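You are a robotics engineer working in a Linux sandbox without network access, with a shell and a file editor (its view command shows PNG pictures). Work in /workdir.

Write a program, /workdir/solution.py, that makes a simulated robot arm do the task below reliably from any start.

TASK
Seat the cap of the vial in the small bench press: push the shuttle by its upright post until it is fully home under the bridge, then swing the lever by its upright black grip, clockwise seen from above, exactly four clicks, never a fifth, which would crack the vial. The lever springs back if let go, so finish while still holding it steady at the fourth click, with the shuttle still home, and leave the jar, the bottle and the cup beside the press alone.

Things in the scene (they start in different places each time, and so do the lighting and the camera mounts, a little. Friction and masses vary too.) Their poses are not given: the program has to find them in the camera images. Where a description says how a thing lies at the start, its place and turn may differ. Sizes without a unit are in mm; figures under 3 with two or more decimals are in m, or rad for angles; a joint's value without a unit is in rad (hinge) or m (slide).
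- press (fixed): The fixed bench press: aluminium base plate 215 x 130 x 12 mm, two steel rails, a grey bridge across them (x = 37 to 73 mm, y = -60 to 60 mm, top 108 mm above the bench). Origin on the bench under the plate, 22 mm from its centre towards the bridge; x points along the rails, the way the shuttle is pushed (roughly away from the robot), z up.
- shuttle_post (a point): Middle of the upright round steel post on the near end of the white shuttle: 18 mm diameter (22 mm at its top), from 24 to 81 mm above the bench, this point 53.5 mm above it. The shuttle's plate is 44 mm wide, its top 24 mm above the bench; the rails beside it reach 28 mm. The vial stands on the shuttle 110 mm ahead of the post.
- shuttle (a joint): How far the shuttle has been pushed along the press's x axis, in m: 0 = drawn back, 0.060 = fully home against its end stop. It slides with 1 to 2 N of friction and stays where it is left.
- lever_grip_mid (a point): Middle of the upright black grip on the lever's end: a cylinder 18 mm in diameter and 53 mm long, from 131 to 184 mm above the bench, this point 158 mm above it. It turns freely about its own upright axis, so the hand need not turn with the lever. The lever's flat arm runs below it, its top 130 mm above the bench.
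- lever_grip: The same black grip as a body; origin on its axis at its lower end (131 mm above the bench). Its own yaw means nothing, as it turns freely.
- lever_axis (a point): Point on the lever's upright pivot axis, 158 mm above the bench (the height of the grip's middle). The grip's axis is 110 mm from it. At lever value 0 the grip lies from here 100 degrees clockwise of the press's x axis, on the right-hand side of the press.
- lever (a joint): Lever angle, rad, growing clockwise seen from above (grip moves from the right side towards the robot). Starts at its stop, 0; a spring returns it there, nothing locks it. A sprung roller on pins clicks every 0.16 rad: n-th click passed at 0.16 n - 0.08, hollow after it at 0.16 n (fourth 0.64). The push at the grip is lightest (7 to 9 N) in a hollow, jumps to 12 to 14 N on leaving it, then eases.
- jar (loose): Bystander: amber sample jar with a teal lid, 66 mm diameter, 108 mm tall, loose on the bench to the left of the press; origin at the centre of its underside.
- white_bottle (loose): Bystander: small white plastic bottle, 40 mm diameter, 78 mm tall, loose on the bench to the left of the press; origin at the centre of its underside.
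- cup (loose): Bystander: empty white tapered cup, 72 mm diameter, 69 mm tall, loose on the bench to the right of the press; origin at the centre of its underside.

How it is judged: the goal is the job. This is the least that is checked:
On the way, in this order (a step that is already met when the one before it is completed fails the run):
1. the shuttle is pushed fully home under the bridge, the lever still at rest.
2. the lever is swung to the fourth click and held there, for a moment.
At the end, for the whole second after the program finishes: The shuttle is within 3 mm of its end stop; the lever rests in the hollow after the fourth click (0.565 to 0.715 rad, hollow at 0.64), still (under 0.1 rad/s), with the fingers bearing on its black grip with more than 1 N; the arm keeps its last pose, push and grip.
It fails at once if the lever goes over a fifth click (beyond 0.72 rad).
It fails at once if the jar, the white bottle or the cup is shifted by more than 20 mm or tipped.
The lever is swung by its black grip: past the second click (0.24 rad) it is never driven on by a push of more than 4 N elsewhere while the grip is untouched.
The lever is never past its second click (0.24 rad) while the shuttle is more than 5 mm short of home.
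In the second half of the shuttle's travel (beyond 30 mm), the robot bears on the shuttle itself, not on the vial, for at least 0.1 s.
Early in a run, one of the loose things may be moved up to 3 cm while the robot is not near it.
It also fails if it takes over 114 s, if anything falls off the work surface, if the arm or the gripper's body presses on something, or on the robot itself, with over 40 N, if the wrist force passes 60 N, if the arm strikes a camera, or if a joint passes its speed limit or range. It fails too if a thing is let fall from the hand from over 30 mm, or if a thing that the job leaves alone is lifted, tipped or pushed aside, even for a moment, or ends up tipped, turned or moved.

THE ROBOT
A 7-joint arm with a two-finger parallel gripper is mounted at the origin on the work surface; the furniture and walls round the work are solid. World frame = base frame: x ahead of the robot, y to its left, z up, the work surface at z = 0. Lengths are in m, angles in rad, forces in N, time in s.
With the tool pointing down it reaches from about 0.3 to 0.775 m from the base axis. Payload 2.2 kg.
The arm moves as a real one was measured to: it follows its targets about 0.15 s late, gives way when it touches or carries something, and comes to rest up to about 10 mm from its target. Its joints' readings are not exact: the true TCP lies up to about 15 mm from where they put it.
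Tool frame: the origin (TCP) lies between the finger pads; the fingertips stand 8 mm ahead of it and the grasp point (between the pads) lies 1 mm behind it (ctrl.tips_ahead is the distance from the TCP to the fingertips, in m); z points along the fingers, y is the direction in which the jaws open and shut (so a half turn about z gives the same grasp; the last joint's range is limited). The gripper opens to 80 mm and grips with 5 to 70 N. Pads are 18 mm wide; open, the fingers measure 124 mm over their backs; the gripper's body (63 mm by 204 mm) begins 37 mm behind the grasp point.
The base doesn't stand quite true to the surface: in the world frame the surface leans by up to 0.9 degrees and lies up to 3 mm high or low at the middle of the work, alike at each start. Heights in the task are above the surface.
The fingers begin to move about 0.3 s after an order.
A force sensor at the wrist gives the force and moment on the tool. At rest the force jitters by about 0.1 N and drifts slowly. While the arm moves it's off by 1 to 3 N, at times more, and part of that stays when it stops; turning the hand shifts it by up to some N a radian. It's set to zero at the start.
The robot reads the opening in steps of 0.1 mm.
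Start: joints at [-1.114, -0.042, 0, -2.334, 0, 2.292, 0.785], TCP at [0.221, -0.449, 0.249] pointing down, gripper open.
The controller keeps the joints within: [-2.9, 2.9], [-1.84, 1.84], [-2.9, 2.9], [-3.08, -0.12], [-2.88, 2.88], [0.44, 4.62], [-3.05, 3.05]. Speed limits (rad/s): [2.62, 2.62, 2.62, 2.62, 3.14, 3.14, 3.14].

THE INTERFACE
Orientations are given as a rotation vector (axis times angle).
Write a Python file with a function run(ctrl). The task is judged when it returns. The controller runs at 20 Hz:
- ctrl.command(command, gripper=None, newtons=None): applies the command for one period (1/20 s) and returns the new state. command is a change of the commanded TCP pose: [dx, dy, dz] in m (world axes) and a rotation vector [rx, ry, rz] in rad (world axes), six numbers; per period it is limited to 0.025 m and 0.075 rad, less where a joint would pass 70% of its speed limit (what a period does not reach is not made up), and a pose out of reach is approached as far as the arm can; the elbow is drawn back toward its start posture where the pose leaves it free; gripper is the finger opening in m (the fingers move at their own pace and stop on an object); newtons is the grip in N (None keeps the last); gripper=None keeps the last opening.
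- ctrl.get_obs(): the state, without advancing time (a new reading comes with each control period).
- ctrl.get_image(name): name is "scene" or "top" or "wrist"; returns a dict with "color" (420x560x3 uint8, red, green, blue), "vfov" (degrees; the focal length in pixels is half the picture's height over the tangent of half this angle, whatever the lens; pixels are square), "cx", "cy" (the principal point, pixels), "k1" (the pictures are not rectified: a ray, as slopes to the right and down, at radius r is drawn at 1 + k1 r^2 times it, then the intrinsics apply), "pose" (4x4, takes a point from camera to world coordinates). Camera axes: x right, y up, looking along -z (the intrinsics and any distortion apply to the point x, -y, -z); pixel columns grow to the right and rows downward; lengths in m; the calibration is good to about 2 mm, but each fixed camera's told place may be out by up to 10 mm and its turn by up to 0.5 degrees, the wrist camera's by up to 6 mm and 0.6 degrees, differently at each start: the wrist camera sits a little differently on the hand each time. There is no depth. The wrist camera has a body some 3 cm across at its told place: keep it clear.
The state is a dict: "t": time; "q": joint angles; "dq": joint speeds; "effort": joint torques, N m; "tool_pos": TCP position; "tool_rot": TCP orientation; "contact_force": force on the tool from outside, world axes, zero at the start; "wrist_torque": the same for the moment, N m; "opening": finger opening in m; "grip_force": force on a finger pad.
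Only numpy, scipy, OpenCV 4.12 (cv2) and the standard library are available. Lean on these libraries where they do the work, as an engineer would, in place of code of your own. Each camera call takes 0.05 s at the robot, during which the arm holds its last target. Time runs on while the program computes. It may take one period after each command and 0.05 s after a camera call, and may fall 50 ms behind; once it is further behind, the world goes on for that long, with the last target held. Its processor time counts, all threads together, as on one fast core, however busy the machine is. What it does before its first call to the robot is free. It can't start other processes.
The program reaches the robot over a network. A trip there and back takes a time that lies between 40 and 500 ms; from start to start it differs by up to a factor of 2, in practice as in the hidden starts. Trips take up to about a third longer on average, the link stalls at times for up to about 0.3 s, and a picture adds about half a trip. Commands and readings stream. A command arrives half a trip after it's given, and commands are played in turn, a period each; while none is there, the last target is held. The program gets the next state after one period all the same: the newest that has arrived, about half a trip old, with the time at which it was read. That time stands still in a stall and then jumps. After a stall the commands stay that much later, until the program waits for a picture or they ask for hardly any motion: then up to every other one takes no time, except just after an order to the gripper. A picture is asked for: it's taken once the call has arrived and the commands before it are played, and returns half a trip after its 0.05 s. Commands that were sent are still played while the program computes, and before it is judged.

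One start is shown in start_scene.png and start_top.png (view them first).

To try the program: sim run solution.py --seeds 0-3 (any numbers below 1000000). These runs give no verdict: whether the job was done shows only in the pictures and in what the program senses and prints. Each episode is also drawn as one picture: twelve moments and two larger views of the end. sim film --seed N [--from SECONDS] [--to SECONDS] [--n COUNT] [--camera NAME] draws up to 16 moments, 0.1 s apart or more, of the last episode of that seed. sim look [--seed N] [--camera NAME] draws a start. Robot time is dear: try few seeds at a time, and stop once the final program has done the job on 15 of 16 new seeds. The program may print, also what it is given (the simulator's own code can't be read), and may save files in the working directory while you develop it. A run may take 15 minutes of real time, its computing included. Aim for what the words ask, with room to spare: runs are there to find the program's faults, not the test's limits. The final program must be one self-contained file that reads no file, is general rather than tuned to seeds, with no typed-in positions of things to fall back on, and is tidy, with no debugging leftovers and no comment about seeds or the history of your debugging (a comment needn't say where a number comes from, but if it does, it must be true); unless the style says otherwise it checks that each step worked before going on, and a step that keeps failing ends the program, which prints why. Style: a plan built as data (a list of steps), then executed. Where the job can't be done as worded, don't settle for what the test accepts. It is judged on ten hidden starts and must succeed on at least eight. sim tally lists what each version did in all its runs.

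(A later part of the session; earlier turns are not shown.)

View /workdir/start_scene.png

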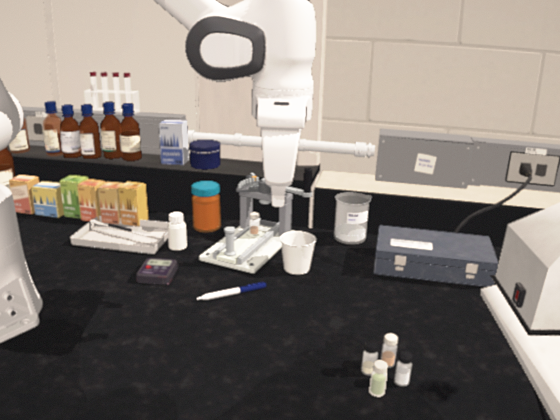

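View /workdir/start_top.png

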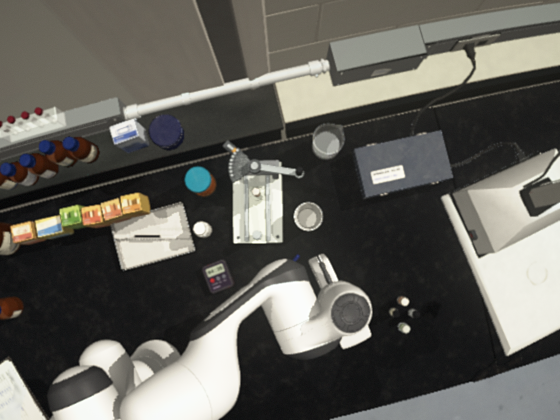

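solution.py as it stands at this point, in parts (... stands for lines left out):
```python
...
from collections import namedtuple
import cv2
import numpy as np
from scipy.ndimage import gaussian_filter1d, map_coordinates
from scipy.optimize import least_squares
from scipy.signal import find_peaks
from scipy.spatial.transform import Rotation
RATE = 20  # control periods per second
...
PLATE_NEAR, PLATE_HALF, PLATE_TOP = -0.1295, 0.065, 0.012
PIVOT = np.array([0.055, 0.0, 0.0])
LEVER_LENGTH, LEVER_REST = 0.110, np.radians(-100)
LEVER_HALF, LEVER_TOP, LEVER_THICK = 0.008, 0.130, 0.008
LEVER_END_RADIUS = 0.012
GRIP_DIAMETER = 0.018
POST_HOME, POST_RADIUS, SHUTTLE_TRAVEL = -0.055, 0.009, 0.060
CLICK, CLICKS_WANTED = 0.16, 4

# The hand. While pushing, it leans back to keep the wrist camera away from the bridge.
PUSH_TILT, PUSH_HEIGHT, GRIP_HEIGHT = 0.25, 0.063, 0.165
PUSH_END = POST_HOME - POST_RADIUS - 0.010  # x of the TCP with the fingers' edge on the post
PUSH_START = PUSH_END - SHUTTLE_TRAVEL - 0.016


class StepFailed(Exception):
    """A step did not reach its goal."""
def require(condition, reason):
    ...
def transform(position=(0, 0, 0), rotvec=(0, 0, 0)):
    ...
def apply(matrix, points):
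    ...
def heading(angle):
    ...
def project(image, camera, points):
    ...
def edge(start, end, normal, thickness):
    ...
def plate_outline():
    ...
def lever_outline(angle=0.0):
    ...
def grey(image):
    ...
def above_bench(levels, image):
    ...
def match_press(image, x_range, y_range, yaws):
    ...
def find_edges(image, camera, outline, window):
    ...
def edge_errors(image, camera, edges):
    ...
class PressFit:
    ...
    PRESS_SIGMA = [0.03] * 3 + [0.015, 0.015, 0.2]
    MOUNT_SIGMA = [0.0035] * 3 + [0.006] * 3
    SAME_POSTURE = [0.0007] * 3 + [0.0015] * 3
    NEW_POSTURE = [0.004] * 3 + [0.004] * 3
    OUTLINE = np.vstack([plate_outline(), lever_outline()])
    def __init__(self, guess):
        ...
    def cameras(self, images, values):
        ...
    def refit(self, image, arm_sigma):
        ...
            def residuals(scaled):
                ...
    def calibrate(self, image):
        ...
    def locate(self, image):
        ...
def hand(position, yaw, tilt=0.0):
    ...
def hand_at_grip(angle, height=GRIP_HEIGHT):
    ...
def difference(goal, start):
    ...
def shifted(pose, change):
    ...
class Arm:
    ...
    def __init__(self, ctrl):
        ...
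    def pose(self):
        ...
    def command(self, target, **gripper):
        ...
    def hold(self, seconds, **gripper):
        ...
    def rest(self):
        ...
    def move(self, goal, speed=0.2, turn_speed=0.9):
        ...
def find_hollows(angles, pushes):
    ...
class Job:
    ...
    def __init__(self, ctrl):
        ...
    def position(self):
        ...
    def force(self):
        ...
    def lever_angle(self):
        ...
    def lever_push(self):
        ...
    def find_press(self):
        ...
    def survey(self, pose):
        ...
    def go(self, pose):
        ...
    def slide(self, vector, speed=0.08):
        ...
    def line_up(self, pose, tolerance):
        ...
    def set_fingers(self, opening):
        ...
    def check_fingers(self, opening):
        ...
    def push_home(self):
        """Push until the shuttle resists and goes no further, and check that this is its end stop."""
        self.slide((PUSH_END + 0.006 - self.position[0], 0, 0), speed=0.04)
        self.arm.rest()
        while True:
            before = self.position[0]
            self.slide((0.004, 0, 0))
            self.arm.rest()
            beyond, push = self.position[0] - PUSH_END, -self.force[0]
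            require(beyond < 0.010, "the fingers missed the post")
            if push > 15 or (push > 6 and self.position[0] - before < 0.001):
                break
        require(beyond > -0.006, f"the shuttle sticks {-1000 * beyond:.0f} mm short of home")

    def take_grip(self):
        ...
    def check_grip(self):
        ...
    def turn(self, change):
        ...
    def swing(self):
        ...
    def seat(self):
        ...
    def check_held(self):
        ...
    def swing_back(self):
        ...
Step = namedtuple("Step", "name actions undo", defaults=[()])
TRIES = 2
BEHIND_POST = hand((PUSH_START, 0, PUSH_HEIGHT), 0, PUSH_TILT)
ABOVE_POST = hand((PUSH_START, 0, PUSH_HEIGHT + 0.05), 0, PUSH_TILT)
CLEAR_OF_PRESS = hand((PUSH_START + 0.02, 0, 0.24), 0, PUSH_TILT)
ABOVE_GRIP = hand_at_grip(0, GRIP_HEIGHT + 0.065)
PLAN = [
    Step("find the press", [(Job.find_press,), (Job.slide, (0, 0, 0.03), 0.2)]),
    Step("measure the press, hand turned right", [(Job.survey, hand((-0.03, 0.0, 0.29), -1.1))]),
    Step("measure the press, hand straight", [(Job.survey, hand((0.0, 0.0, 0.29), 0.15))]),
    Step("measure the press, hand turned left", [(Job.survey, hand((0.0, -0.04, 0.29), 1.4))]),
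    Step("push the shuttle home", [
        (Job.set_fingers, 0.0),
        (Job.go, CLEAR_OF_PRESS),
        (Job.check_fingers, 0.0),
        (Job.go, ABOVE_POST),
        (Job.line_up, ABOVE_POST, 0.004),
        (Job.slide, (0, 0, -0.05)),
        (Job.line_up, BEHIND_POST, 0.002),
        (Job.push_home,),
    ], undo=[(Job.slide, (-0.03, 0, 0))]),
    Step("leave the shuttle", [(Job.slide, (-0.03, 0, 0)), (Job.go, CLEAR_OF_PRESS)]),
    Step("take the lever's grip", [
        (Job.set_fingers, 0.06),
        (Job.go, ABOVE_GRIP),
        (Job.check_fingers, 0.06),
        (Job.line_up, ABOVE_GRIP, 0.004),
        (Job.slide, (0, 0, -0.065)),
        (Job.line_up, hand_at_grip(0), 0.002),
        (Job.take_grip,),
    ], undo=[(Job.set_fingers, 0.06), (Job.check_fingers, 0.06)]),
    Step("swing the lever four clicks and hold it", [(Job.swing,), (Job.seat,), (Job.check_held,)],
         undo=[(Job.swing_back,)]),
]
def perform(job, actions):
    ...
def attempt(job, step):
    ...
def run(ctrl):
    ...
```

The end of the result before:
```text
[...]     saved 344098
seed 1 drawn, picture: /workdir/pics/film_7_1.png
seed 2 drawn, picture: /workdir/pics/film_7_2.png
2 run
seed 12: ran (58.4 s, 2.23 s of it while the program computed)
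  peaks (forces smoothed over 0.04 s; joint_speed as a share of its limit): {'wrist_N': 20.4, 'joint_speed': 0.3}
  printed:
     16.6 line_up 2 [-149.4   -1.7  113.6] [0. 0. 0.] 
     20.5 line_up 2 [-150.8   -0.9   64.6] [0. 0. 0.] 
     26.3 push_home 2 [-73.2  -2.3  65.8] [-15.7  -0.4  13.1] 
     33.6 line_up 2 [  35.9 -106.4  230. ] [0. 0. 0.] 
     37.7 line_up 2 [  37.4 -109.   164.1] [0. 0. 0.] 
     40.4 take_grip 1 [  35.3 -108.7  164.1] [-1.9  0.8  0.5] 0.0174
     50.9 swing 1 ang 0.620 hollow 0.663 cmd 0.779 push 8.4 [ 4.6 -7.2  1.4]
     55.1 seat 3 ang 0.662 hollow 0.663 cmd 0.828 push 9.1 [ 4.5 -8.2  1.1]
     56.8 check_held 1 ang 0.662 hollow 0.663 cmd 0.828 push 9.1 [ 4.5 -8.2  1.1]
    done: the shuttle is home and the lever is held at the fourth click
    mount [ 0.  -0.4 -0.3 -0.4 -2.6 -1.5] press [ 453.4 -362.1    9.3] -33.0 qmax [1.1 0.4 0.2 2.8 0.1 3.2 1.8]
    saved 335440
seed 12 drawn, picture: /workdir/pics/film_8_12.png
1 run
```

```bash
cd /workdir; cat > verify.py <<'E'
from solution import *
import pickle,sys
out=[]
for fn in sys.argv[1:]:
    d=pickle.load(open(fn,'rb'));im=d['ims'][-1][2];v=d['values']
    c0=np.linalg.inv(d['P'])@im['pose']@transform(v[1,:3],v[1,3:]); x=np.r_[np.zeros(6),0.64]; sig=np.r_[[.004]*6]
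    cam=lambda x:c0@transform(x[:3]*.004,x[3:6]*.004)
    PL=np.vstack([plate_outline(),edge((.037,-.06,.108),(.06,-.06,.108),(0,-1,0),0.)])
    for w in (20,10,5,3):
        e1=find_edges(im,cam(x),PL,w);e2=find_edges(im,cam(x),lever_outline(x[6]),w);a0=x[6]
        def res(x):
            p=apply(transform(rotvec=(0,0,a0-x[6])),e2[0]-PIVOT)+PIVOT
            r=np.r_[edge_errors(im,cam(x),e1),edge_errors(im,cam(x),(p,)+e2[1:])]
            return np.r_[r/(1+(4*r/w)**2)**.35,x[:6]]
        x=least_squares(res,x).x
    print(fn,'seen lever angle %.3f'%x[6],len(e1[0]),len(e2[0]),(abs(res(x))<1).sum())
    a=im['color'][...,::-1].copy();t=np.linspace(0,6.28,24)
    for p in project(im,cam(x),np.vstack([PL[:,:3],lever_outline(x[6])[:,:3],np.c_[-.055+.011*np.cos(t),.011*np.sin(t),t*0+.081]])): cv2.circle(a,tuple(np.rint(p).astype(int)),1,(0,255,0),-1)
    cv2.putText(a,'%s %.3f'%(fn[4:-3],x[6]),(330,20),0,.7,(0,255,255),2);out.append(a)
n=3 if len(out)<10 else 4
while len(out)%n:out.append(out[0]*0)
cv2.imwrite('m.png',np.vstack([np.hstack(out[i:i+n]) for i in range(0,len(out),n)]))
E
python3 verify.py d/r_353855.pk d/r_344098.pk d/r_335440.pk
```

View /workdir/m.png

View /workdir/pics/film_8_12.png

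```text
d/r_353855.pk seen lever angle 0.641 41 16 62
d/r_344098.pk seen lever angle 0.645 49 16 66
d/r_335440.pk seen lever angle 0.640 45 17 63
```

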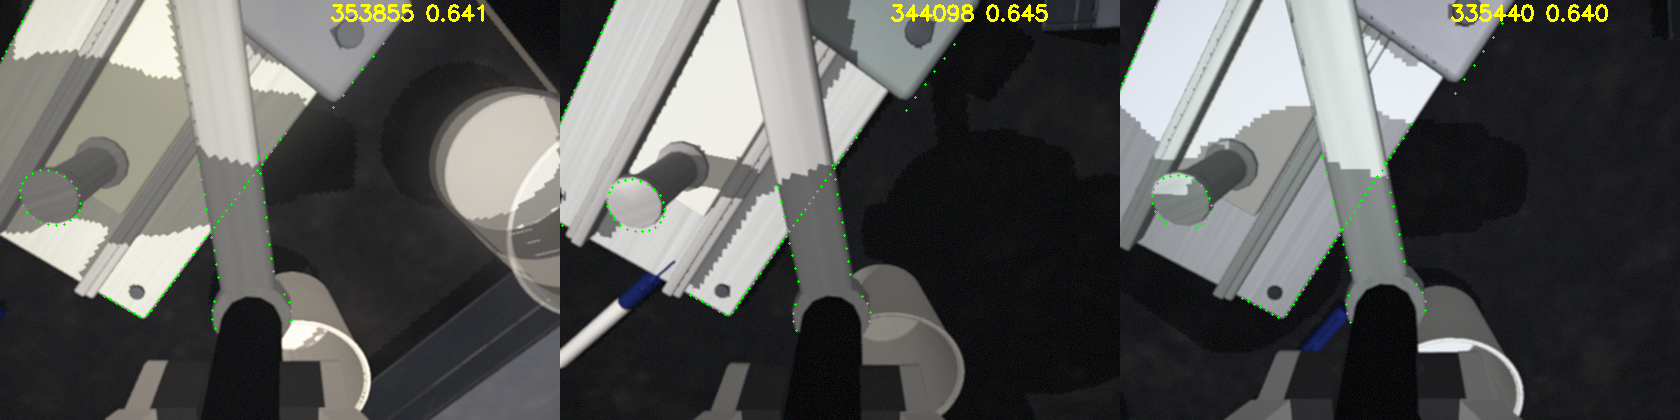

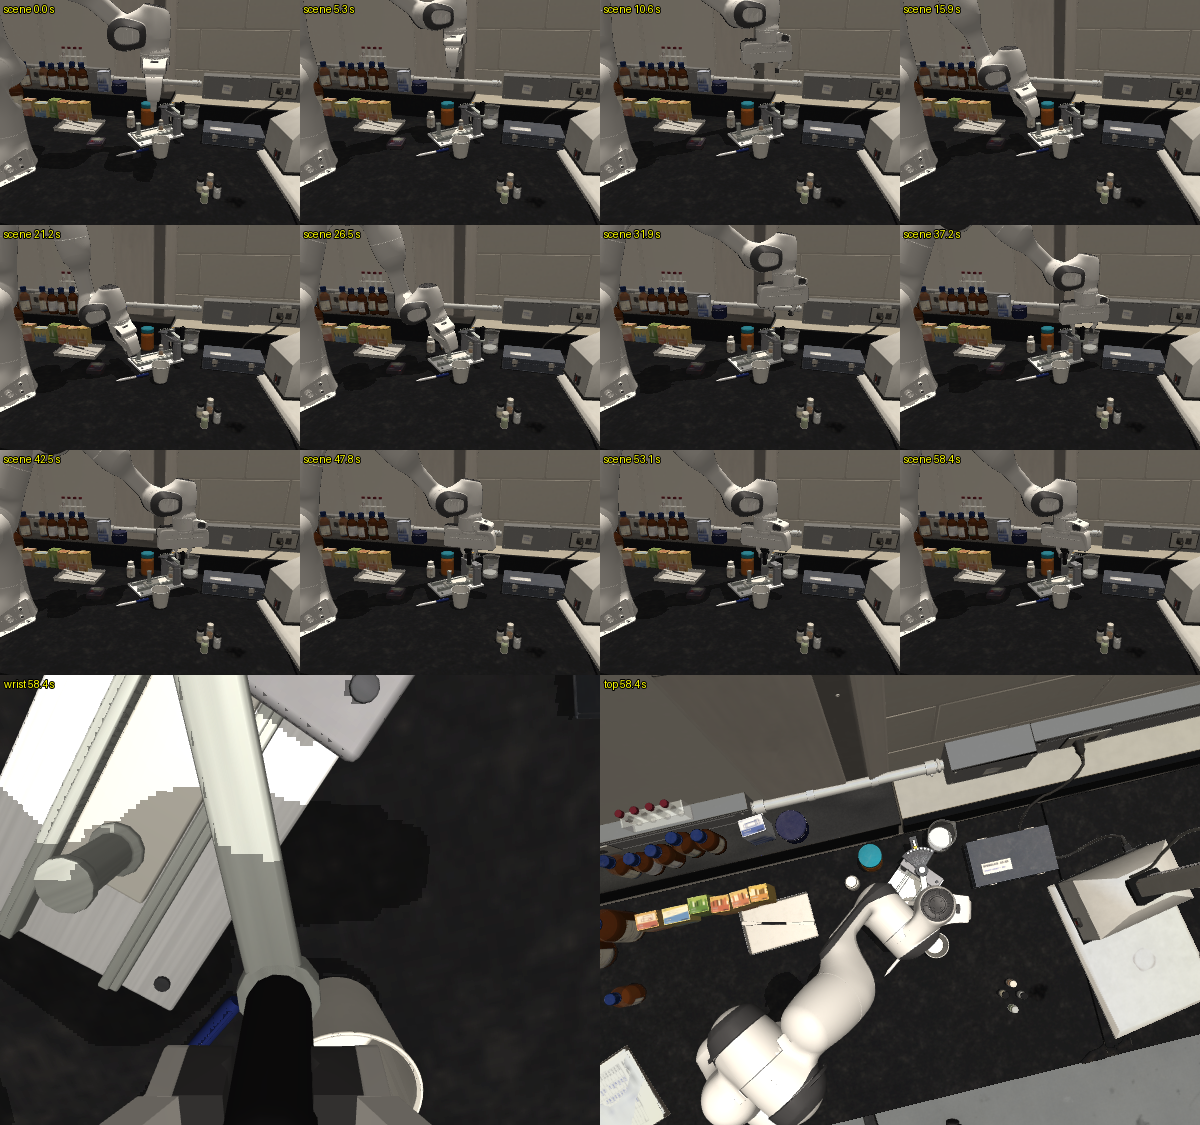

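```bash
cd /workdir; python3 - <<'E'
s=open('solution.py').read()
s=s.replace("PUSH_END + 0.006 - self","PUSH_END + 0.003 - self").replace("self.slide((0.004, 0, 0))","self.slide((0.003, 0, 0))")
s=s.replace('''        while True:
            before = self.position[0]''','''        for _ in range(12):
            before = self.position[0]''').replace('''                break
        require(beyond > -0.006, f"the shuttle sticks {-1000 * beyond:.0f} mm short of home")
''','''                require(beyond > -0.005, f"the shuttle sticks {-1000 * beyond:.0f} mm short of home")
                return
        raise StepFailed("the shuttle's end stop was not felt")
''').replace("push > 6 and self.position[0] - before < 0.001","push > 5.5 and self.position[0] - before < 0.001")
open('solution.py','w').write(s)
E
cat > t6.py <<'E'
from solution import *
import pickle,sys
np.set_printoptions(precision=1,suppress=True,linewidth=170)
for fn in sys.argv[1:]:
  d=pickle.load(open(fn,'rb'));I=d['ims'][1:];m=d['marks'];f=PressFit(d['guess']);print(fn)
  for j,(n,k,im) in enumerate(I):
    if k>m['grasp']:break
    if m['push']<k<=m['pushend']:continue
    ims,v,s=f.refit(im,f.SAME_POSTURE if j<3 else f.NEW_POSTURE)
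    if j<3:f.images,f.values,f.sigma=ims,v,s
    c=f.cameras(ims,v)[-1];r=edge_errors(im,c,find_edges(im,c,f.OUTLINE,3));o=d['log'][k+1]
    print(j,apply(np.linalg.inv(f.pose),o['tool_pos'])*1000,v[-1]*1000,(abs(r)<1.5).sum(),'%.1f'%abs(v/s).max())
E
cat solution.py dbg.py wrap.py > p3.py; sim run p3.py --seeds 13-14; sim run p3.py --seeds 9-9;  python3 t6.py $(ls -t d/r_*|head -3) d/r_353855.pk;python3 verify.py $(ls -t d/r_*|head -3)
```

View /workdir/m.png

```text
seed 13: ran (55.58 s, 2.09 s of it while the program computed)
  peaks (forces smoothed over 0.04 s; joint_speed as a share of its limit): {'wrist_N': 11.56, 'joint_speed': 0.43}
  printed:
     16.5 line_up 2 [-150.    -0.9  113.6] [0. 0. 0.] 
     20.0 line_up 2 [-149.8    0.3   64.6] [0. 0. 0.] 
     26.0 push_home 3 [-72.1  -1.1  63.5] [-7.   1.7  6.6] 
     32.7 line_up 2 [  35.8 -107.3  230.1] [0. 0. 0.] 
     36.3 line_up 2 [  37.  -109.1  164.2] [0. 0. 0.] 
     38.9 take_grip 1 [  36.3 -109.1  164.1] [-2.4  2.3  2.8] 0.0174
     48.8 swing 1 ang 0.607 hollow 0.668 cmd 0.760 push 8.6 [ 6.5 -5.7  1.1]
     52.5 seat 3 ang 0.667 hollow 0.668 cmd 0.818 push 8.2 [ 5.5 -6.1  1.2]
     54.0 check_held 1 ang 0.667 hollow 0.668 cmd 0.818 push 8.2 [ 5.5 -6.1  1.2]
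    done: the shuttle is home and the lever is held at the fourth click
    mount [-3.7  0.9  0.2 -3.5  2.6 -0.1] press [ 449.9 -286.     8.8] -16.0 qmax [1.1 0.4 0.3 2.9 1.4 3.2 1.6]
    saved 356378
seed 14: ran (60.68 s, 2.56 s of it while the program computed)
  peaks (forces smoothed over 0.04 s; joint_speed as a share of its limit): {'wrist_N': 12.15, 'joint_speed': 0.3}
  printed:
     15.9 line_up 2 [-148.6   -0.3  114.4] [0. 0. 0.] 
     20.2 line_up 3 [-149.1   -0.9   64.2] [0. 0. 0.] 
     27.0 push_home 3 [-72.5  -1.1  65.1] [-7.2  1.6  4.4] 
     34.0 line_up 2 [  36.3 -106.7  230.5] [0. 0. 0.] 
     41.1 line_up 4 [  37.2 -109.3  163.4] [0. 0. 0.] 
     43.6 take_grip 1 [  35.6 -109.1  163.4] [-0.8 -0.1 -0.2] 0.0174
     53.4 swing 1 ang 0.611 hollow 0.663 cmd 0.725 push 8.7 [ 6.2 -6.1 -2.9]
     57.5 seat 3 ang 0.663 hollow 0.663 cmd 0.779 push 8.7 [ 5.4 -6.9 -2.5]
     59.1 check_held 1 ang 0.664 hollow 0.663 cmd 0.779 push 8.8 [ 5.4 -7.  -2.7]
    done: the shuttle is home and the lever is held at the fourth click
    mount [-2.5  3.1  1.1 -0.4 -4.2 -2.8] press [ 428.9 -384.     8. ] -14.0 qmax [1.1 0.5 0.3 2.7 0.8 3.1 1.4]
    saved 331703
seed 13 drawn, picture: /workdir/pics/film_10_13.png
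seed 14 drawn, picture: /workdir/pics/film_10_14.png
2 run
seed 9: ran (60.12 s, 2.6 s of it while the program computed)
  peaks (forces smoothed over 0.04 s; joint_speed as a share of its limit): {'wrist_N': 12.24, 'joint_speed': 0.29}
  printed:
     14.8 line_up 1 [-152.1   -2.   113.7] [0. 0. 0.] 
     19.8 line_up 3 [-149.1   -1.    63.6] [0. 0. 0.] 
     27.6 push_home 4 [-72.3   1.8  65.3] [-6.4  1.1  2.7] 
     34.8 line_up 3 [  35.6 -107.9  230.2] [0. 0. 0.] 
     41.5 line_up 4 [  36.1 -108.4  164.7] [0. 0. 0.] 
     43.9 take_grip 1 [  36.9 -108.6  164.8] [ 0.9 -0.6  0.1] 0.0174
     53.4 swing 1 ang 0.601 hollow 0.659 cmd 0.691 push 9.1 [ 6.2 -6.6 -2.3]
     57.1 seat 3 ang 0.658 hollow 0.659 cmd 0.747 push 8.9 [ 6.1 -6.4 -2.4]
     58.6 check_held 1 ang 0.658 hollow 0.659 cmd 0.747 push 9.1 [ 6.2 -6.7 -2.4]
    done: the shuttle is home and the lever is held at the fourth click
    mount [-4.8  2.   0.6 -6.9 -3.2 -2.1] press [ 471.6 -327.3    7.9] 22.0 qmax [1.1 0.6 0.2 2.4 0.5 2.8 1.6]
    saved 333036
seed 9 drawn, picture: /workdir/pics/film_11_9.png
1 run
d/r_333036.pk
0 [-13.7  11.1 281.8] [ 0.   0.  -0.  -0.1  0.1  0. ] 82 0.8
1 [-15.1  10.2 281.8] [ 0.  -0.  -0.  -0.   0.1 -0. ] 82 1.0
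2 [ -3.7  -0.1 289.3] [-0.1  0.  -0.2  0.1 -0.1  0.1] 100 1.3
3 [ -0.6 -37.4 289.2] [-1.6 -0.   0.  -0.1 -3.9 -0.3] 88 1.6
4 [-150.5   -1.7  114.5] [ 4.4 -1.1  1.3 -1.1 -1.1 -4.1] 60 1.2
5 [-151.2   -0.3   67.6] [ 4.8 -1.4  1.2 -1.5 -1.  -5.3] 52 1.3
6 [-148.1   -1.1   64.6] [ 4.7 -1.5  1.2 -1.4 -1.2 -5.8] 54 1.5
7 [-147.6   -0.2   64.5] [ 4.8 -1.4  1.3 -1.4 -0.9 -5.6] 54 1.4
12 [  40.  -100.5  228. ] [ 0.   0.1 -0.3 -0.7 -1.4 -0.2] 58 1.4
13 [  39.5 -100.9  227.7] [ 0.   0.3 -0.6 -1.  -1.  -0.3] 58 1.4
14 [  34.8 -108.6  228.5] [ 0.1 -0.  -0.3 -0.6 -1.5 -0.3] 63 1.4
15 [  32.8 -108.   165.2] [-0.6 -0.8 -0.1 -1.1  0.4 -1.7] 52 1.3
16 [  36.2 -110.4  163. ] [-0.6 -0.8 -0.3 -1.1  0.3 -1.3] 50 1.3
17 [  36.6 -110.4  162.2] [-0.6 -0.8 -0.6 -1.5  0.1 -1.1] 49 1.3
18 [  35.  -108.   164.8] [-0.6 -0.8 -0.4 -1.2  0.3 -1.3] 50 1.3
d/r_331703.pk
0 [-32.1  15.2 281.3] [ 0.   0.  -0.  -0.1  0.   0. ] 82 0.7
1 [ -4.8   5.2 289.6] [-0.1  0.1 -0.2  0.3 -0.   0.2] 104 0.7
2 [  0.2 -37.1 288.9] [ 0.   0.1 -0.2  0.2 -0.3 -0.5] 97 1.0
3 [-153.3   -3.1  112.9] [ 6.  -1.3  0.2 -0.7 -1.1 -5.3] 60 1.5
4 [-148.6   -0.3  114.4] [ 6.  -1.3  0.1 -0.9 -1.2 -5.1] 64 1.5
5 [-150.1    0.7   65.3] [ 6.1 -1.4  0.1 -1.2 -1.  -5.9] 56 1.5
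6 [-149.5   -0.9   64.2] [ 6.1 -1.3  0.2 -1.6 -1.1 -5.9] 56 1.5
7 [-149.1   -0.9   64.2] [ 6.1 -1.4  0.2 -1.1 -1.2 -5.8] 56 1.5
11 [ 38.3 -99.3 230.2] [ 0.7 -0.5  0.3 -0.6 -0.9 -0.8] 61 1.0
12 [  36.3 -106.7  230.5] [ 0.8 -0.5  0.5 -0.7 -1.2 -1. ] 64 1.0
13 [  33.9 -108.5  165.9] [ 0.7 -1.6 -0.5 -1.2 -0.1 -2. ] 57 0.9
14 [  36.8 -110.4  163.8] [ 0.6 -1.7 -0.6 -1.4  0.  -1.7] 54 0.9
15 [  37.5 -110.   162.7] [ 0.7 -1.8 -0.7 -1.3 -0.  -1.9] 53 0.9
16 [  37.2 -109.3  163.4] [ 0.7 -1.8 -0.8 -1.2 -0.1 -1.8] 54 0.9
d/r_356378.pk
0 [-22.9  15.  280.3] [ 0.   0.  -0.  -0.1  0.1  0. ] 82 0.9
1 [-23.1  13.5 279.9] [ 0.  -0.  -0.  -0.1  0.  -0. ] 82 1.2
2 [ -4.9  -0.8 288.4] [-0.1 -0.  -0.3 -0.   0.   0.2] 104 1.2
3 [  0.1 -36.3 289.4] [-0.1  0.3  0.1 -0.1 -0.9 -0.5] 100 1.1
4 [-152.2   -5.6  112.6] [ 7.3 -0.1  0.3 -0.5 -1.4 -6.1] 58 1.8
5 [-149.4   -1.1  113.9] [ 7.3 -0.2  0.3 -0.7 -1.6 -6.6] 62 1.8
6 [-148.8    1.2   65. ] [ 6.7  0.1  0.6 -0.4 -1.1 -6.3] 54 1.7
7 [-149.3    0.3   64.9] [ 6.7  0.1  0.4 -0.3 -1.1 -6.3] 53 1.7
11 [ 38.4 -97.  229.6] [ 0.9 -0.1  0.3 -0.4 -0.7 -1.2] 65 1.1
12 [  36.  -107.4  229.7] [ 1.  -0.1  0.4 -0.  -0.6 -1.3] 67 1.1
13 [  34.8 -107.   166.8] [ 1.1 -1.1  0.5 -1.   0.2 -2.5] 58 1.0
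14 [  37.  -108.8  164.2] [ 1.2 -1.2  0.4 -1.3 -0.  -2.2] 55 1.0
d/r_353855.pk
0 [-32.8  20.9 281.5] [ 0.   0.  -0.  -0.   0.1  0. ] 82 0.7
1 [  1.1   5.8 289.4] [-0.   0.2 -0.3  0.6 -0.   0. ] 100 1.1
2 [  1.2 -37.3 289.3] [ 0.1  0.1 -0.1  0.2 -0.6  0.2] 95 1.4
3 [-152.1   -2.3  114.6] [ 5.5 -2.   2.3 -0.2 -1.1 -4.4] 62 1.4
4 [-152.9   -1.6   67.5] [ 6.1 -2.6  2.2 -0.4 -0.9 -5.1] 54 1.5
5 [-149.4   -2.2   63.9] [ 6.1 -2.6  2.2 -0.5 -0.9 -5.1] 56 1.5
6 [-149.    -0.8   63.5] [ 6.1 -2.5  2.2 -0.7 -1.  -5.1] 56 1.5
10 [ 40.4 -99.9 228.1] [ 1.3 -0.3  0.5 -0.3 -0.1 -0.6] 56 1.4
11 [  35.7 -107.5  230.2] [ 1.4 -0.4  0.8 -0.4  0.6 -0.3] 59 1.4
12 [  33.4 -108.2  165.6] [ 0.9 -1.5 -0.2 -0.6  0.2 -1.7] 50 1.4
13 [  36.9 -110.1  163.7] [ 0.8 -1.6 -0.1 -1.1  0.  -1.6] 48 1.4
14 [  37.2 -110.3  163. ] [ 0.8 -1.6 -0.1 -1.1  0.1 -1.7] 47 1.4
15 [  36.7 -109.5  163.7] [ 0.8 -1.6 -0.1 -1.1  0.2 -1.6] 47 1.4
d/r_333036.pk seen lever angle 0.646 45 19 63
d/r_331703.pk seen lever angle 0.641 45 16 64
d/r_356378.pk seen lever angle 0.644 48 18 67
```

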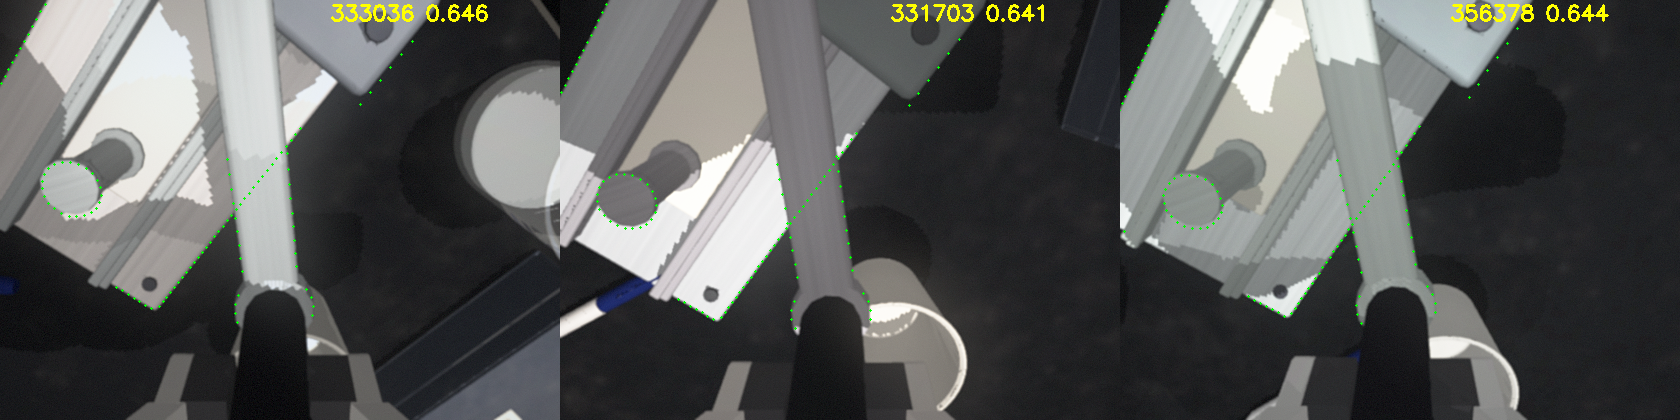

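```bash
cd /workdir; sed -i 's/PUSH_TILT, PUSH_HEIGHT, GRIP_HEIGHT = 0.25, 0.063, 0.165/PUSH_TILT, PUSH_HEIGHT, GRIP_HEIGHT = 0.13, 0.066, 0.165/' solution.py; cat solution.py dbg.py wrap.py > p3.py; sim run p3.py --seeds 19-19; python3 verify.py $(ls -t d/r_*|head -1); sim film --seed 19 --from 19 --to 29 --n 4 --camera scene
```

```text
seed 19: ran (59.38 s, 2.38 s of it while the program computed)
  peaks (forces smoothed over 0.04 s; joint_speed as a share of its limit): {'wrist_N': 11.84, 'joint_speed': 0.3}
  printed:
     16.9 line_up 2 [-148.9   -1.5  116. ] [0. 0. 0.] 
     22.4 line_up 3 [-150.4   -0.3   66.2] [0. 0. 0.] 
     28.1 push_home 2 [-72.2  -1.8  66.9] [-7.2  0.3  6.1] 
     35.0 line_up 2 [  36.1 -106.9  230. ] [0. 0. 0.] 
     39.1 line_up 2 [  36.7 -109.3  164.1] [0. 0. 0.] 
     41.8 take_grip 1 [  36.8 -109.3  164.1] [0.2 0.5 0.1] 0.0174
     51.8 swing 1 ang 0.611 hollow 0.671 cmd 0.758 push 8.9 [ 6.5 -6.2  1.1]
     56.1 seat 3 ang 0.670 hollow 0.671 cmd 0.815 push 8.8 [ 5.8 -6.6  1.1]
     57.7 check_held 1 ang 0.670 hollow 0.671 cmd 0.815 push 9.0 [ 5.9 -6.7  1.1]
    done: the shuttle is home and the lever is held at the fourth click
    mount [ 0.9  1.9  0.6 -3.4 -3.2 -1.3] press [ 464.8 -267.9    5.8] -10.0 qmax [1.1 0.4 0.3 2.8 0.4 3.1 1.5]
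    saved 339917
seed 19 drawn, picture: /workdir/pics/film_12_19.png
1 run
d/r_339917.pk seen lever angle 0.644 26 15 41
picture: /workdir/pics/part_0_19.png
```

View /workdir/pics/part_0_19.png

```bash
cd /workdir; cat solution.py
```

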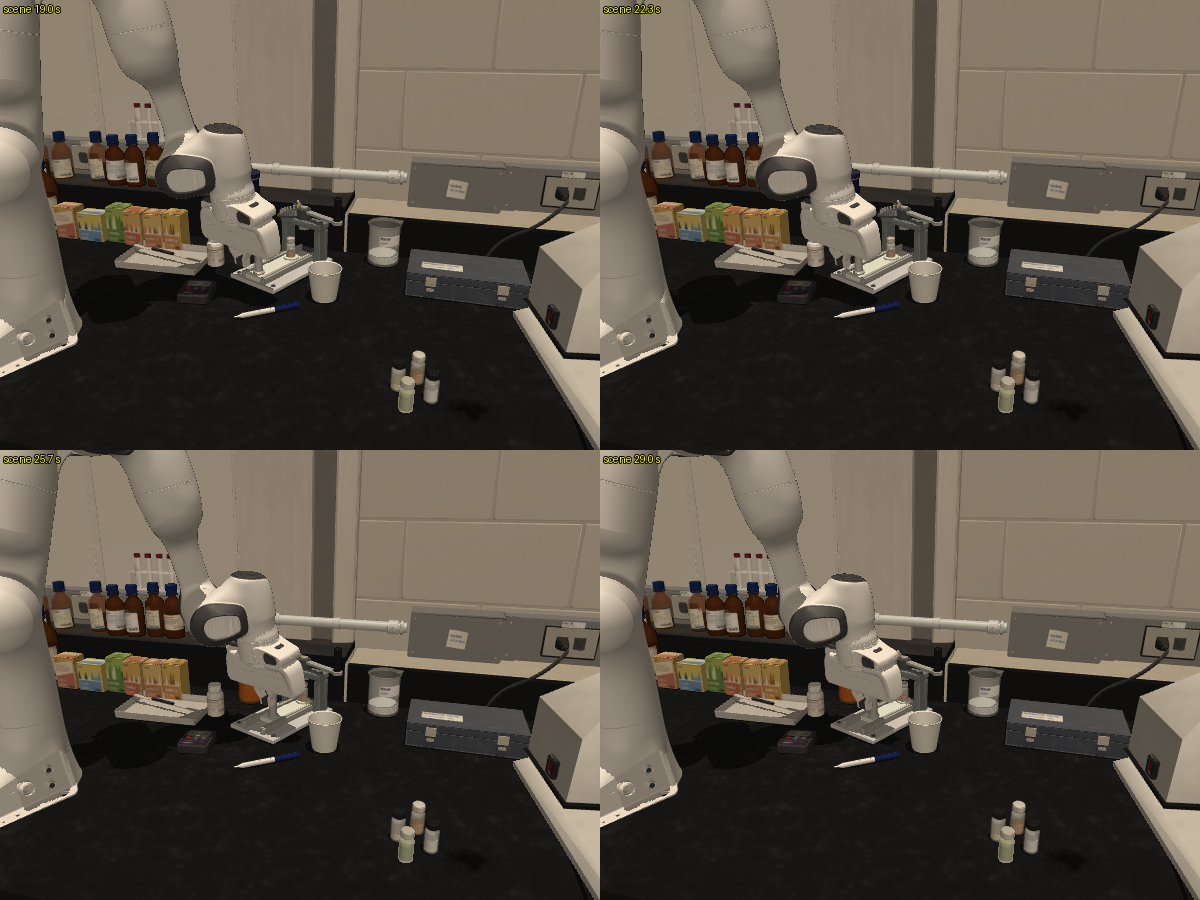

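```text
"""Seat a vial's cap in the bench press: push the shuttle home, then swing the lever four clicks.

The press is found roughly in the top camera and then measured with the wrist camera, whose
mount is calibrated in the same fit. All motions are planned in the press's frame, and the hand
is lined up by eye before each contact. The end stop and the clicks are found by feel.
"""
from collections import namedtuple

import cv2
import numpy as np
from scipy.ndimage import gaussian_filter1d, map_coordinates
from scipy.optimize import least_squares
from scipy.signal import find_peaks
from scipy.spatial.transform import Rotation

RATE = 20  # control periods per second

# The press in its own frame (m, rad).
PLATE_NEAR, PLATE_HALF, PLATE_TOP = -0.1295, 0.065, 0.012
PIVOT = np.array([0.055, 0.0, 0.0])
LEVER_LENGTH, LEVER_REST = 0.110, np.radians(-100)
LEVER_HALF, LEVER_TOP, LEVER_THICK = 0.008, 0.130, 0.008
LEVER_END_RADIUS = 0.012
GRIP_DIAMETER = 0.018
POST_HOME, POST_RADIUS, SHUTTLE_TRAVEL = -0.055, 0.009, 0.060
CLICK, CLICKS_WANTED = 0.16, 4

# The hand. While pushing, it leans back to keep the wrist camera away from the bridge.
PUSH_TILT, PUSH_HEIGHT, GRIP_HEIGHT = 0.13, 0.066, 0.165
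PUSH_END = POST_HOME - POST_RADIUS - 0.010  # x of the TCP with the fingers' edge on the post
PUSH_START = PUSH_END - SHUTTLE_TRAVEL - 0.016


class StepFailed(Exception):
    """A step did not reach its goal."""


def require(condition, reason):
    if not condition:
        raise StepFailed(reason)


# ---------------------------------------------------------------- geometry

def transform(position=(0, 0, 0), rotvec=(0, 0, 0)):
    matrix = np.eye(4)
    matrix[:3, :3] = cv2.Rodrigues(np.array(rotvec, float))[0]
    matrix[:3, 3] = position
    return matrix


def apply(matrix, points):
    return np.asarray(points) @ matrix[:3, :3].T + matrix[:3, 3]


def heading(angle):
    return np.array([np.cos(angle), np.sin(angle), 0.0])


def project(image, camera, points):
    """Pixels of points given in the same frame as the camera pose."""
    local = (points - camera[:3, 3]) @ camera[:3, :3]
    slopes = local[..., :2] * [1, -1] / -local[..., 2:]
    slopes = slopes * (1 + image["k1"] * (slopes ** 2).sum(-1, keepdims=True))
    focal = image["color"].shape[0] / 2 / np.tan(np.radians(image["vfov"]) / 2)
    return slopes * focal + [image["cx"], image["cy"]]


def edge(start, end, normal, thickness):
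    """Rows of (point on a top edge, outward normal, thickness of the part), 4 mm apart."""
    count = int(np.linalg.norm(np.subtract(end, start)) / 0.004) + 1
    return np.array([[*point, *normal, thickness] for point in np.linspace(start, end, count)])


def plate_outline():
    """The stretches of the plate's rim that the shuttle and the bridge leave free."""
    parts = []
    for side in (1, -1):
        y, z = side * PLATE_HALF, PLATE_TOP
        parts += [edge((PLATE_NEAR + 0.004, y, z), (0.01, y, z), (0, side, 0), z),
                  edge((PLATE_NEAR, side * 0.038, z), (PLATE_NEAR, side * 0.062, z), (-1, 0, 0), z)]
    return np.vstack(parts)


def lever_outline(angle=0.0):
    """Both sides of the outer part of the lever's arm, and the rim of its round end."""
    direction = LEVER_REST - angle
    along, across = heading(direction), heading(direction + np.pi / 2)
    pivot = PIVOT + [0, 0, LEVER_TOP]
    parts = []
    for side in (1, -1):
        root = pivot + side * LEVER_HALF * across
        parts.append(edge(root + 0.062 * along, root + 0.096 * along, side * across, LEVER_THICK))
        for turn in np.linspace(1.3, 2.1, 4):
            normal = heading(direction + side * turn)
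            point = pivot + LEVER_LENGTH * along + LEVER_END_RADIUS * normal
            parts.append([[*point, *normal, LEVER_THICK]])
    return np.vstack(parts)


# ---------------------------------------------------------------- vision

def grey(image):
    return image["color"].mean(2, dtype=np.float32)


def above_bench(levels, image):
    """0 for the black bench, 1 for anything clearly lighter, whether lit or in shadow."""
    bench = np.percentile(grey(image)[::4, ::4], 20)
    return np.clip((levels - bench - 10) / 55, 0, 1)


def match_press(image, x_range, y_range, yaws):
    """Best upright press pose on a grid, and its score (1 = the whole outline is seen)."""
    cell, reach = 0.003, 53
    xs, ys = (np.arange(low - reach * cell, high + reach * cell, cell) for low, high in (x_range, y_range))
    x, y = np.meshgrid(xs, ys, indexing="ij")
    layers = []
    for outline, weight in ((plate_outline(), 0.7), (lever_outline(), 0.3)):
        plane = np.stack([x, y, np.full_like(x, outline[0, 2])], -1)
        pixels = project(image, image["pose"], plane).astype(np.float32)
        flat = cv2.remap(grey(image), pixels, None, cv2.INTER_LINEAR)
        layers.append((above_bench(flat, image).astype(np.float32), outline, weight / len(outline)))
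    best = (-np.inf, None)
    for yaw in yaws:
        turn, score = transform(rotvec=(0, 0, yaw)), 0
        for flat, outline, weight in layers:
            kernel = np.zeros((2 * reach + 1,) * 2, np.float32)
            for offset in (-0.007, -0.004, 0.005, 0.009):
                cells = apply(turn, outline[:, :3] + offset * outline[:, 3:6])[:, :2] / cell
                np.add.at(kernel, tuple(np.rint(cells).astype(int).T + reach), -np.sign(offset) * weight / 2)
            score = score + cv2.matchTemplate(flat, kernel, cv2.TM_CCORR)
        i, j = np.unravel_index(score.argmax(), score.shape)
        if score[i, j] > best[0]:
            best = (score[i, j], transform((xs[i + reach], ys[j + reach], 0), (0, 0, yaw)))
    return best


def find_edges(image, camera, outline, window):
    """Light-to-dark steps within `window` pixels of the outline, for a camera in the press's frame.

    Returns the model points, the pixels where they were found and the search directions.
    """
    points, normals = outline[:, :3].copy(), outline[:, 3:6]
    side_in_view = ((camera[:3, 3] - points) * normals).sum(1) > 0
    points[:, 2] -= side_in_view * outline[:, 6]
    pixels = project(image, camera, points)
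    along = project(image, camera, points + 0.001 * np.cross(normals, [0, 0, 1])) - pixels
    along /= np.linalg.norm(along, axis=1, keepdims=True)
    out = along[:, ::-1] * [1, -1]
    out *= np.sign(((project(image, camera, points + 0.001 * normals) - pixels) * out).sum(1))[:, None]

    steps = np.arange(-window - 3, window + 3.01, 0.25)
    lines = pixels[:, None] + steps[:, None] * out[:, None]
    levels = grey(image)
    profiles = np.mean([map_coordinates(levels, (lines + k * along[:, None]).T[::-1], order=1, mode="nearest").T
                        for k in (-1.5, 0, 1.5)], 0)
    fall = -gaussian_filter1d(above_bench(profiles, image), 4, order=1) * (abs(steps) <= window)
    near = abs(steps - steps[fall.argmax(1), None]) <= 2
    offsets = steps[(-gaussian_filter1d(profiles, 3, order=1) * near).argmax(1)]
    inside = ((lines >= 0) & (lines < levels.shape[::-1])).all((1, 2))
    keep = inside & (fall.max(1) > 0.03)
    return points[keep], (pixels + offsets[:, None] * out)[keep], out[keep]


def edge_errors(image, camera, edges):
    points, pixels, out = edges
    return ((project(image, camera, points) - pixels) * out).sum(1)


class PressFit:
    """The press's pose from wrist pictures, fitted together with the error of the camera's mount
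    and the error of the arm's pose in each picture."""

    PRESS_SIGMA = [0.03] * 3 + [0.015, 0.015, 0.2]
    MOUNT_SIGMA = [0.0035] * 3 + [0.006] * 3
    SAME_POSTURE = [0.0007] * 3 + [0.0015] * 3
    NEW_POSTURE = [0.004] * 3 + [0.004] * 3
    OUTLINE = np.vstack([plate_outline(), lever_outline()])

    def __init__(self, guess):
        self.guess = guess
        self.pose = guess  # where the arm's readings put the press, as of the latest picture
        self.images = []
        self.values = np.zeros((2, 6))  # rows: press, mount, then the arm in each picture
        self.sigma = np.array([self.PRESS_SIGMA, self.MOUNT_SIGMA])

    def cameras(self, images, values):
        """Each picture's camera pose in the press's frame."""
        press, mount, *arms = (transform(row[:3], row[3:]) for row in values)
        to_press = np.linalg.inv(self.guess @ press)
        return [to_press @ image["pose"] @ mount @ arm for image, arm in zip(images, arms)]

    def refit(self, image, arm_sigma):
        """Update the pose with one more picture, which is refused if it disagrees with the model."""
        images = self.images + [image]
        values, sigma = np.vstack([self.values, np.zeros(6)]), np.vstack([self.sigma, arm_sigma])
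        for window in (26, 12, 6, 3):
            windows = [3] * len(self.images) + [window]
            edges = [find_edges(view, camera, self.OUTLINE, size)
                     for view, camera, size in zip(images, self.cameras(images, values), windows)]

            def residuals(scaled):
                cameras = self.cameras(images, scaled.reshape(-1, 6) * sigma)
                errors = np.concatenate(list(map(edge_errors, images, cameras, edges)))
                discounted = errors / (1 + (4 * errors / window) ** 2) ** 0.35
                return np.r_[discounted, scaled]

            values = least_squares(residuals, (values / sigma).ravel(), max_nfev=12, ftol=1e-3).x
            values = values.reshape(-1, 6) * sigma
        camera = self.cameras(images, values)[-1]
        matched = (abs(edge_errors(image, camera, edges[-1])) < 1.5).sum()
        require(matched >= 25 and abs(values / sigma).max() < 6,
                "the wrist picture does not match the press's outline")
        self.pose = image["pose"] @ transform(values[1, :3], values[1, 3:]) @ np.linalg.inv(camera)
        return images, values, sigma

    def calibrate(self, image):
        """Use and keep a picture of the survey, in which mainly the last joint turns."""
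        self.images, self.values, self.sigma = self.refit(image, self.SAME_POSTURE)

    def locate(self, image):
        """Use a picture taken in another posture, where the arm's readings are off differently."""
        self.refit(image, self.NEW_POSTURE)


# ---------------------------------------------------------------- arm

def hand(position, yaw, tilt=0.0):
    """A tool pose pointing down, the camera's side towards `yaw`, the fingers tilted that way."""
    return transform(position, Rotation.from_euler("xyz", [np.pi, -tilt, yaw]).as_rotvec())


def hand_at_grip(angle, height=GRIP_HEIGHT):
    """The tool pose on the lever's grip, the jaws along its path and the camera over the lever."""
    direction = LEVER_REST - angle
    return hand(PIVOT + LEVER_LENGTH * heading(direction) + [0, 0, height], direction + np.pi)


def difference(goal, start):
    turn = Rotation.from_matrix(goal[:3, :3] @ start[:3, :3].T).as_rotvec()
    return np.r_[goal[:3, 3] - start[:3, 3], turn]


def shifted(pose, change):
    result = transform(pose[:3, 3] + change[:3], change[3:])
    result[:3, :3] = result[:3, :3] @ pose[:3, :3]
    return result


class Arm:
    """Keeps track of the commanded tool pose and streams smooth motions."""

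    def __init__(self, ctrl):
        self.ctrl = ctrl
        self.state = ctrl.get_obs()
        self.target = self.pose

    @property
    def pose(self):
        return transform(self.state["tool_pos"], self.state["tool_rot"])

    def command(self, target, **gripper):
        self.state = self.ctrl.command(difference(target, self.target), **gripper)
        self.target = target

    def hold(self, seconds, **gripper):
        for _ in range(round(seconds * RATE)):
            self.command(self.target, **gripper)

    def rest(self):
        """Wait until all commands are played and the arm is still; returns a wrist picture."""
        self.hold(0.4)
        for _ in range(5):
            image = self.ctrl.get_image("wrist")
            self.hold(0.1)
            if abs(self.state["dq"]).max() < 0.015:
                break
        return image

    def move(self, goal, speed=0.2, turn_speed=0.9):
        start, change = self.target, difference(goal, self.target)
        seconds = max(np.linalg.norm(change[:3]) / speed, np.linalg.norm(change[3:]) / turn_speed, 0.2)
        for phase in np.linspace(0, 1, int(1.5 * seconds * RATE) + 1)[1:]:
            self.command(shifted(start, phase ** 2 * (3 - 2 * phase) * change))


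# ---------------------------------------------------------------- actions

def find_hollows(angles, pushes):
    """The lever angles at which the push jumps up, as it does on leaving a hollow."""
    angles = np.maximum.accumulate(angles)
    grid = np.arange(CLICK / 2, angles[-1], 0.002)
    rise = gaussian_filter1d(np.interp(grid, angles, pushes), 5, order=1, mode="nearest")
    return grid[find_peaks(rise, height=0.1, distance=50)[0]]


class Job:
    """The actions that the plan is made of. Poses and directions are in the press's frame."""

    def __init__(self, ctrl):
        self.ctrl = ctrl
        self.arm = Arm(ctrl)
        self.press = None
        self.free_force = np.zeros(3)  # the force reading with nothing touching the hand
        self.offset = np.zeros(6)  # from the grip's pose to the target that holds the hand there
        self.rest_angle = 0.0  # the hand's measured angle about the pivot with the lever at rest
        self.commanded_angle = 0.0
        self.last_hollow = None

    @property
    def position(self):
        return apply(np.linalg.inv(self.press.pose), self.arm.state["tool_pos"])

    @property
    def force(self):
        return (self.arm.state["contact_force"] - self.free_force) @ self.press.pose[:3, :3]

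    @property
    def lever_angle(self):
        x, y, _ = self.position - PIVOT
        return LEVER_REST - np.arctan2(y, x) - self.rest_angle

    @property
    def lever_push(self):
        return self.force @ heading(LEVER_REST - self.lever_angle + np.pi / 2)

    def find_press(self):
        score, pose = match_press(self.ctrl.get_image("top"), (0.25, 0.75), (-0.6, 0.6),
                                  np.radians(np.arange(-70, 71, 2.5)))
        require(score > 0.55, "the top camera does not show the press")
        self.press = PressFit(pose)

    def survey(self, pose):
        self.go(pose)
        image = self.arm.rest()
        if not self.press.images:
            guess = self.press.pose
            ranges = guess[:2, 3:] + [-0.045, 0.045]
            yaws = np.arctan2(guess[1, 0], guess[0, 0]) + np.radians(np.arange(-8, 9))
            score, guess = match_press(image, *ranges, yaws)
            require(score > 0.4, "the wrist camera does not show the press")
            self.press = PressFit(guess)
        self.press.calibrate(image)

    def go(self, pose):
        self.arm.move(self.press.pose @ pose)

    def slide(self, vector, speed=0.08):
        change = np.r_[self.press.pose[:3, :3] @ vector, 0, 0, 0]
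        self.arm.move(shifted(self.arm.target, change), speed)

    def line_up(self, pose, tolerance):
        """Look and correct until the hand is at the pose; twice the tolerance will do at the last."""
        for allowed in [tolerance] * 3 + [2 * tolerance]:
            self.press.locate(self.arm.rest())
            error = difference(self.press.pose @ pose, self.arm.pose)
            if np.linalg.norm(error[:3]) < allowed:
                self.free_force = self.arm.state["contact_force"]
                return
            require(np.linalg.norm(error[:3]) < 0.025, "the hand is far from where it was sent")
            self.arm.move(shifted(self.arm.target, 0.85 * error))
        raise StepFailed("the hand does not come to rest where it should")

    def set_fingers(self, opening):
        self.arm.hold(0.1, gripper=opening, newtons=35)

    def check_fingers(self, opening):
        """Wait for the fingers to stand at the opening."""
        for _ in range(3 * RATE):
            if abs(self.arm.state["opening"] - opening) < 0.002:
                return
            self.arm.hold(1 / RATE)
        raise StepFailed(f"the fingers stand at {self.arm.state['opening']:.3f} m, not {opening:.3f} m")

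    def push_home(self):
        """Push until the shuttle resists and goes no further, and check that this is its end stop."""
        self.slide((PUSH_END + 0.003 - self.position[0], 0, 0), speed=0.04)
        self.arm.rest()
        for _ in range(12):
            before = self.position[0]
            self.slide((0.003, 0, 0))
            self.arm.rest()
            beyond, push = self.position[0] - PUSH_END, -self.force[0]
            require(beyond < 0.010, "the fingers missed the post")
            if push > 15 or (push > 5.5 and self.position[0] - before < 0.001):
                require(beyond > -0.005, f"the shuttle sticks {-1000 * beyond:.0f} mm short of home")
                return
        raise StepFailed("the shuttle's end stop was not felt")

    def take_grip(self):
        self.set_fingers(0.0)
        self.check_fingers(GRIP_DIAMETER)
        self.arm.hold(0.3)
        self.arm.rest()
        self.check_grip()
        self.offset = difference(self.arm.target, self.press.pose @ hand_at_grip(0))
        self.rest_angle += self.lever_angle
        self.commanded_angle = 0.0

    def check_grip(self):
        state = self.arm.state
        require(abs(state["opening"] - GRIP_DIAMETER) < 0.002 and state["grip_force"] > 10,
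                "the fingers do not hold the lever's grip")

    def turn(self, change):
        """Move the target round the pivot for one period. It leads the lever, as the arm gives way."""
        self.commanded_angle += change
        self.arm.command(shifted(self.press.pose @ hand_at_grip(self.commanded_angle), self.offset))

    def swing(self):
        """Swing to halfway between the last two hollows, counting the hollows on the way."""
        trace = []
        for speed, until in ((0.12, CLICKS_WANTED - 2), (0.05, CLICKS_WANTED - 0.5)):
            while self.lever_angle < until * CLICK:
                self.turn(speed / RATE)
                trace.append((self.lever_angle, self.lever_push))
                self.check_grip()
                require(self.commanded_angle - self.lever_angle < 0.45 and self.lever_push < 25,
                        "the lever is blocked")
        self.arm.rest()
        hollows = find_hollows(*np.transpose(trace))
        require(len(hollows) == CLICKS_WANTED - 1 and (abs(np.diff(hollows) - CLICK) < 0.03).all(),
                f"the hollows were felt at {hollows.round(2)} rad")
        self.last_hollow = hollows[-1] + np.diff(hollows).mean()

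    def seat(self):
        """Creep on until the push grows while the lever stands: the roller is in the last hollow."""
        lightest = self.lever_push
        for _ in range(10):
            before = self.lever_angle
            for change in np.full(6, max(0.015, 0.45 * (self.last_hollow - before)) / 6):
                self.turn(change)
            self.arm.rest()
            lightest = min(lightest, self.lever_push)
            beyond = self.lever_angle - self.last_hollow
            require(beyond < 0.03, "the lever did not stop in the last hollow")
            if beyond > -0.025 and self.lever_angle - before < 0.006 and self.lever_push > lightest + 0.6:
                return
        raise StepFailed("the last hollow was not felt")

    def check_held(self):
        self.arm.hold(0.6)
        self.arm.rest()
        self.check_grip()
        require(abs(self.lever_angle - self.last_hollow) < 0.03 and self.lever_push > 3,
                "the lever does not stay in the last hollow")

    def swing_back(self):
        while self.commanded_angle > 0:
            self.turn(-0.3 / RATE)
        self.arm.rest()


# ---------------------------------------------------------------- plan

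# A step is a list of (action, arguments...). If one fails, `undo` runs and the step is tried again.
Step = namedtuple("Step", "name actions undo", defaults=[()])
TRIES = 2

BEHIND_POST = hand((PUSH_START, 0, PUSH_HEIGHT), 0, PUSH_TILT)
ABOVE_POST = hand((PUSH_START, 0, PUSH_HEIGHT + 0.05), 0, PUSH_TILT)
CLEAR_OF_PRESS = hand((PUSH_START + 0.02, 0, 0.24), 0, PUSH_TILT)
ABOVE_GRIP = hand_at_grip(0, GRIP_HEIGHT + 0.065)

PLAN = [
    Step("find the press", [(Job.find_press,), (Job.slide, (0, 0, 0.03), 0.2)]),
    Step("measure the press, hand turned right", [(Job.survey, hand((-0.03, 0.0, 0.29), -1.1))]),
    Step("measure the press, hand straight", [(Job.survey, hand((0.0, 0.0, 0.29), 0.15))]),
    Step("measure the press, hand turned left", [(Job.survey, hand((0.0, -0.04, 0.29), 1.4))]),
    Step("push the shuttle home", [
        (Job.set_fingers, 0.0),
        (Job.go, CLEAR_OF_PRESS),
        (Job.check_fingers, 0.0),
        (Job.go, ABOVE_POST),
        (Job.line_up, ABOVE_POST, 0.004),
        (Job.slide, (0, 0, -0.05)),
        (Job.line_up, BEHIND_POST, 0.002),
        (Job.push_home,),
    ], undo=[(Job.slide, (-0.03, 0, 0))]),
    Step("leave the shuttle", [(Job.slide, (-0.03, 0, 0)), (Job.go, CLEAR_OF_PRESS)]),
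    Step("take the lever's grip", [
        (Job.set_fingers, 0.06),
        (Job.go, ABOVE_GRIP),
        (Job.check_fingers, 0.06),
        (Job.line_up, ABOVE_GRIP, 0.004),
        (Job.slide, (0, 0, -0.065)),
        (Job.line_up, hand_at_grip(0), 0.002),
        (Job.take_grip,),
    ], undo=[(Job.set_fingers, 0.06), (Job.check_fingers, 0.06)]),
    Step("swing the lever four clicks and hold it", [(Job.swing,), (Job.seat,), (Job.check_held,)],
         undo=[(Job.swing_back,)]),
]


def perform(job, actions):
    for action, *arguments in actions:
        action(job, *arguments)


def attempt(job, step):
    for _ in range(TRIES):
        try:
            perform(job, step.actions)
            return
        except StepFailed as failure:
            print(f"{step.name}: failed, {failure}")
            perform(job, step.undo)
    raise StepFailed(f"could not {step.name} in {TRIES} tries")


def run(ctrl):
    job = Job(ctrl)
    try:
        for step in PLAN:
            attempt(job, step)
    except (StepFailed, ctrl.MotionError) as failure:
        print(f"stopped: {failure}")
    else:
        print("done: the shuttle is home and the lever is held at the fourth click")
```

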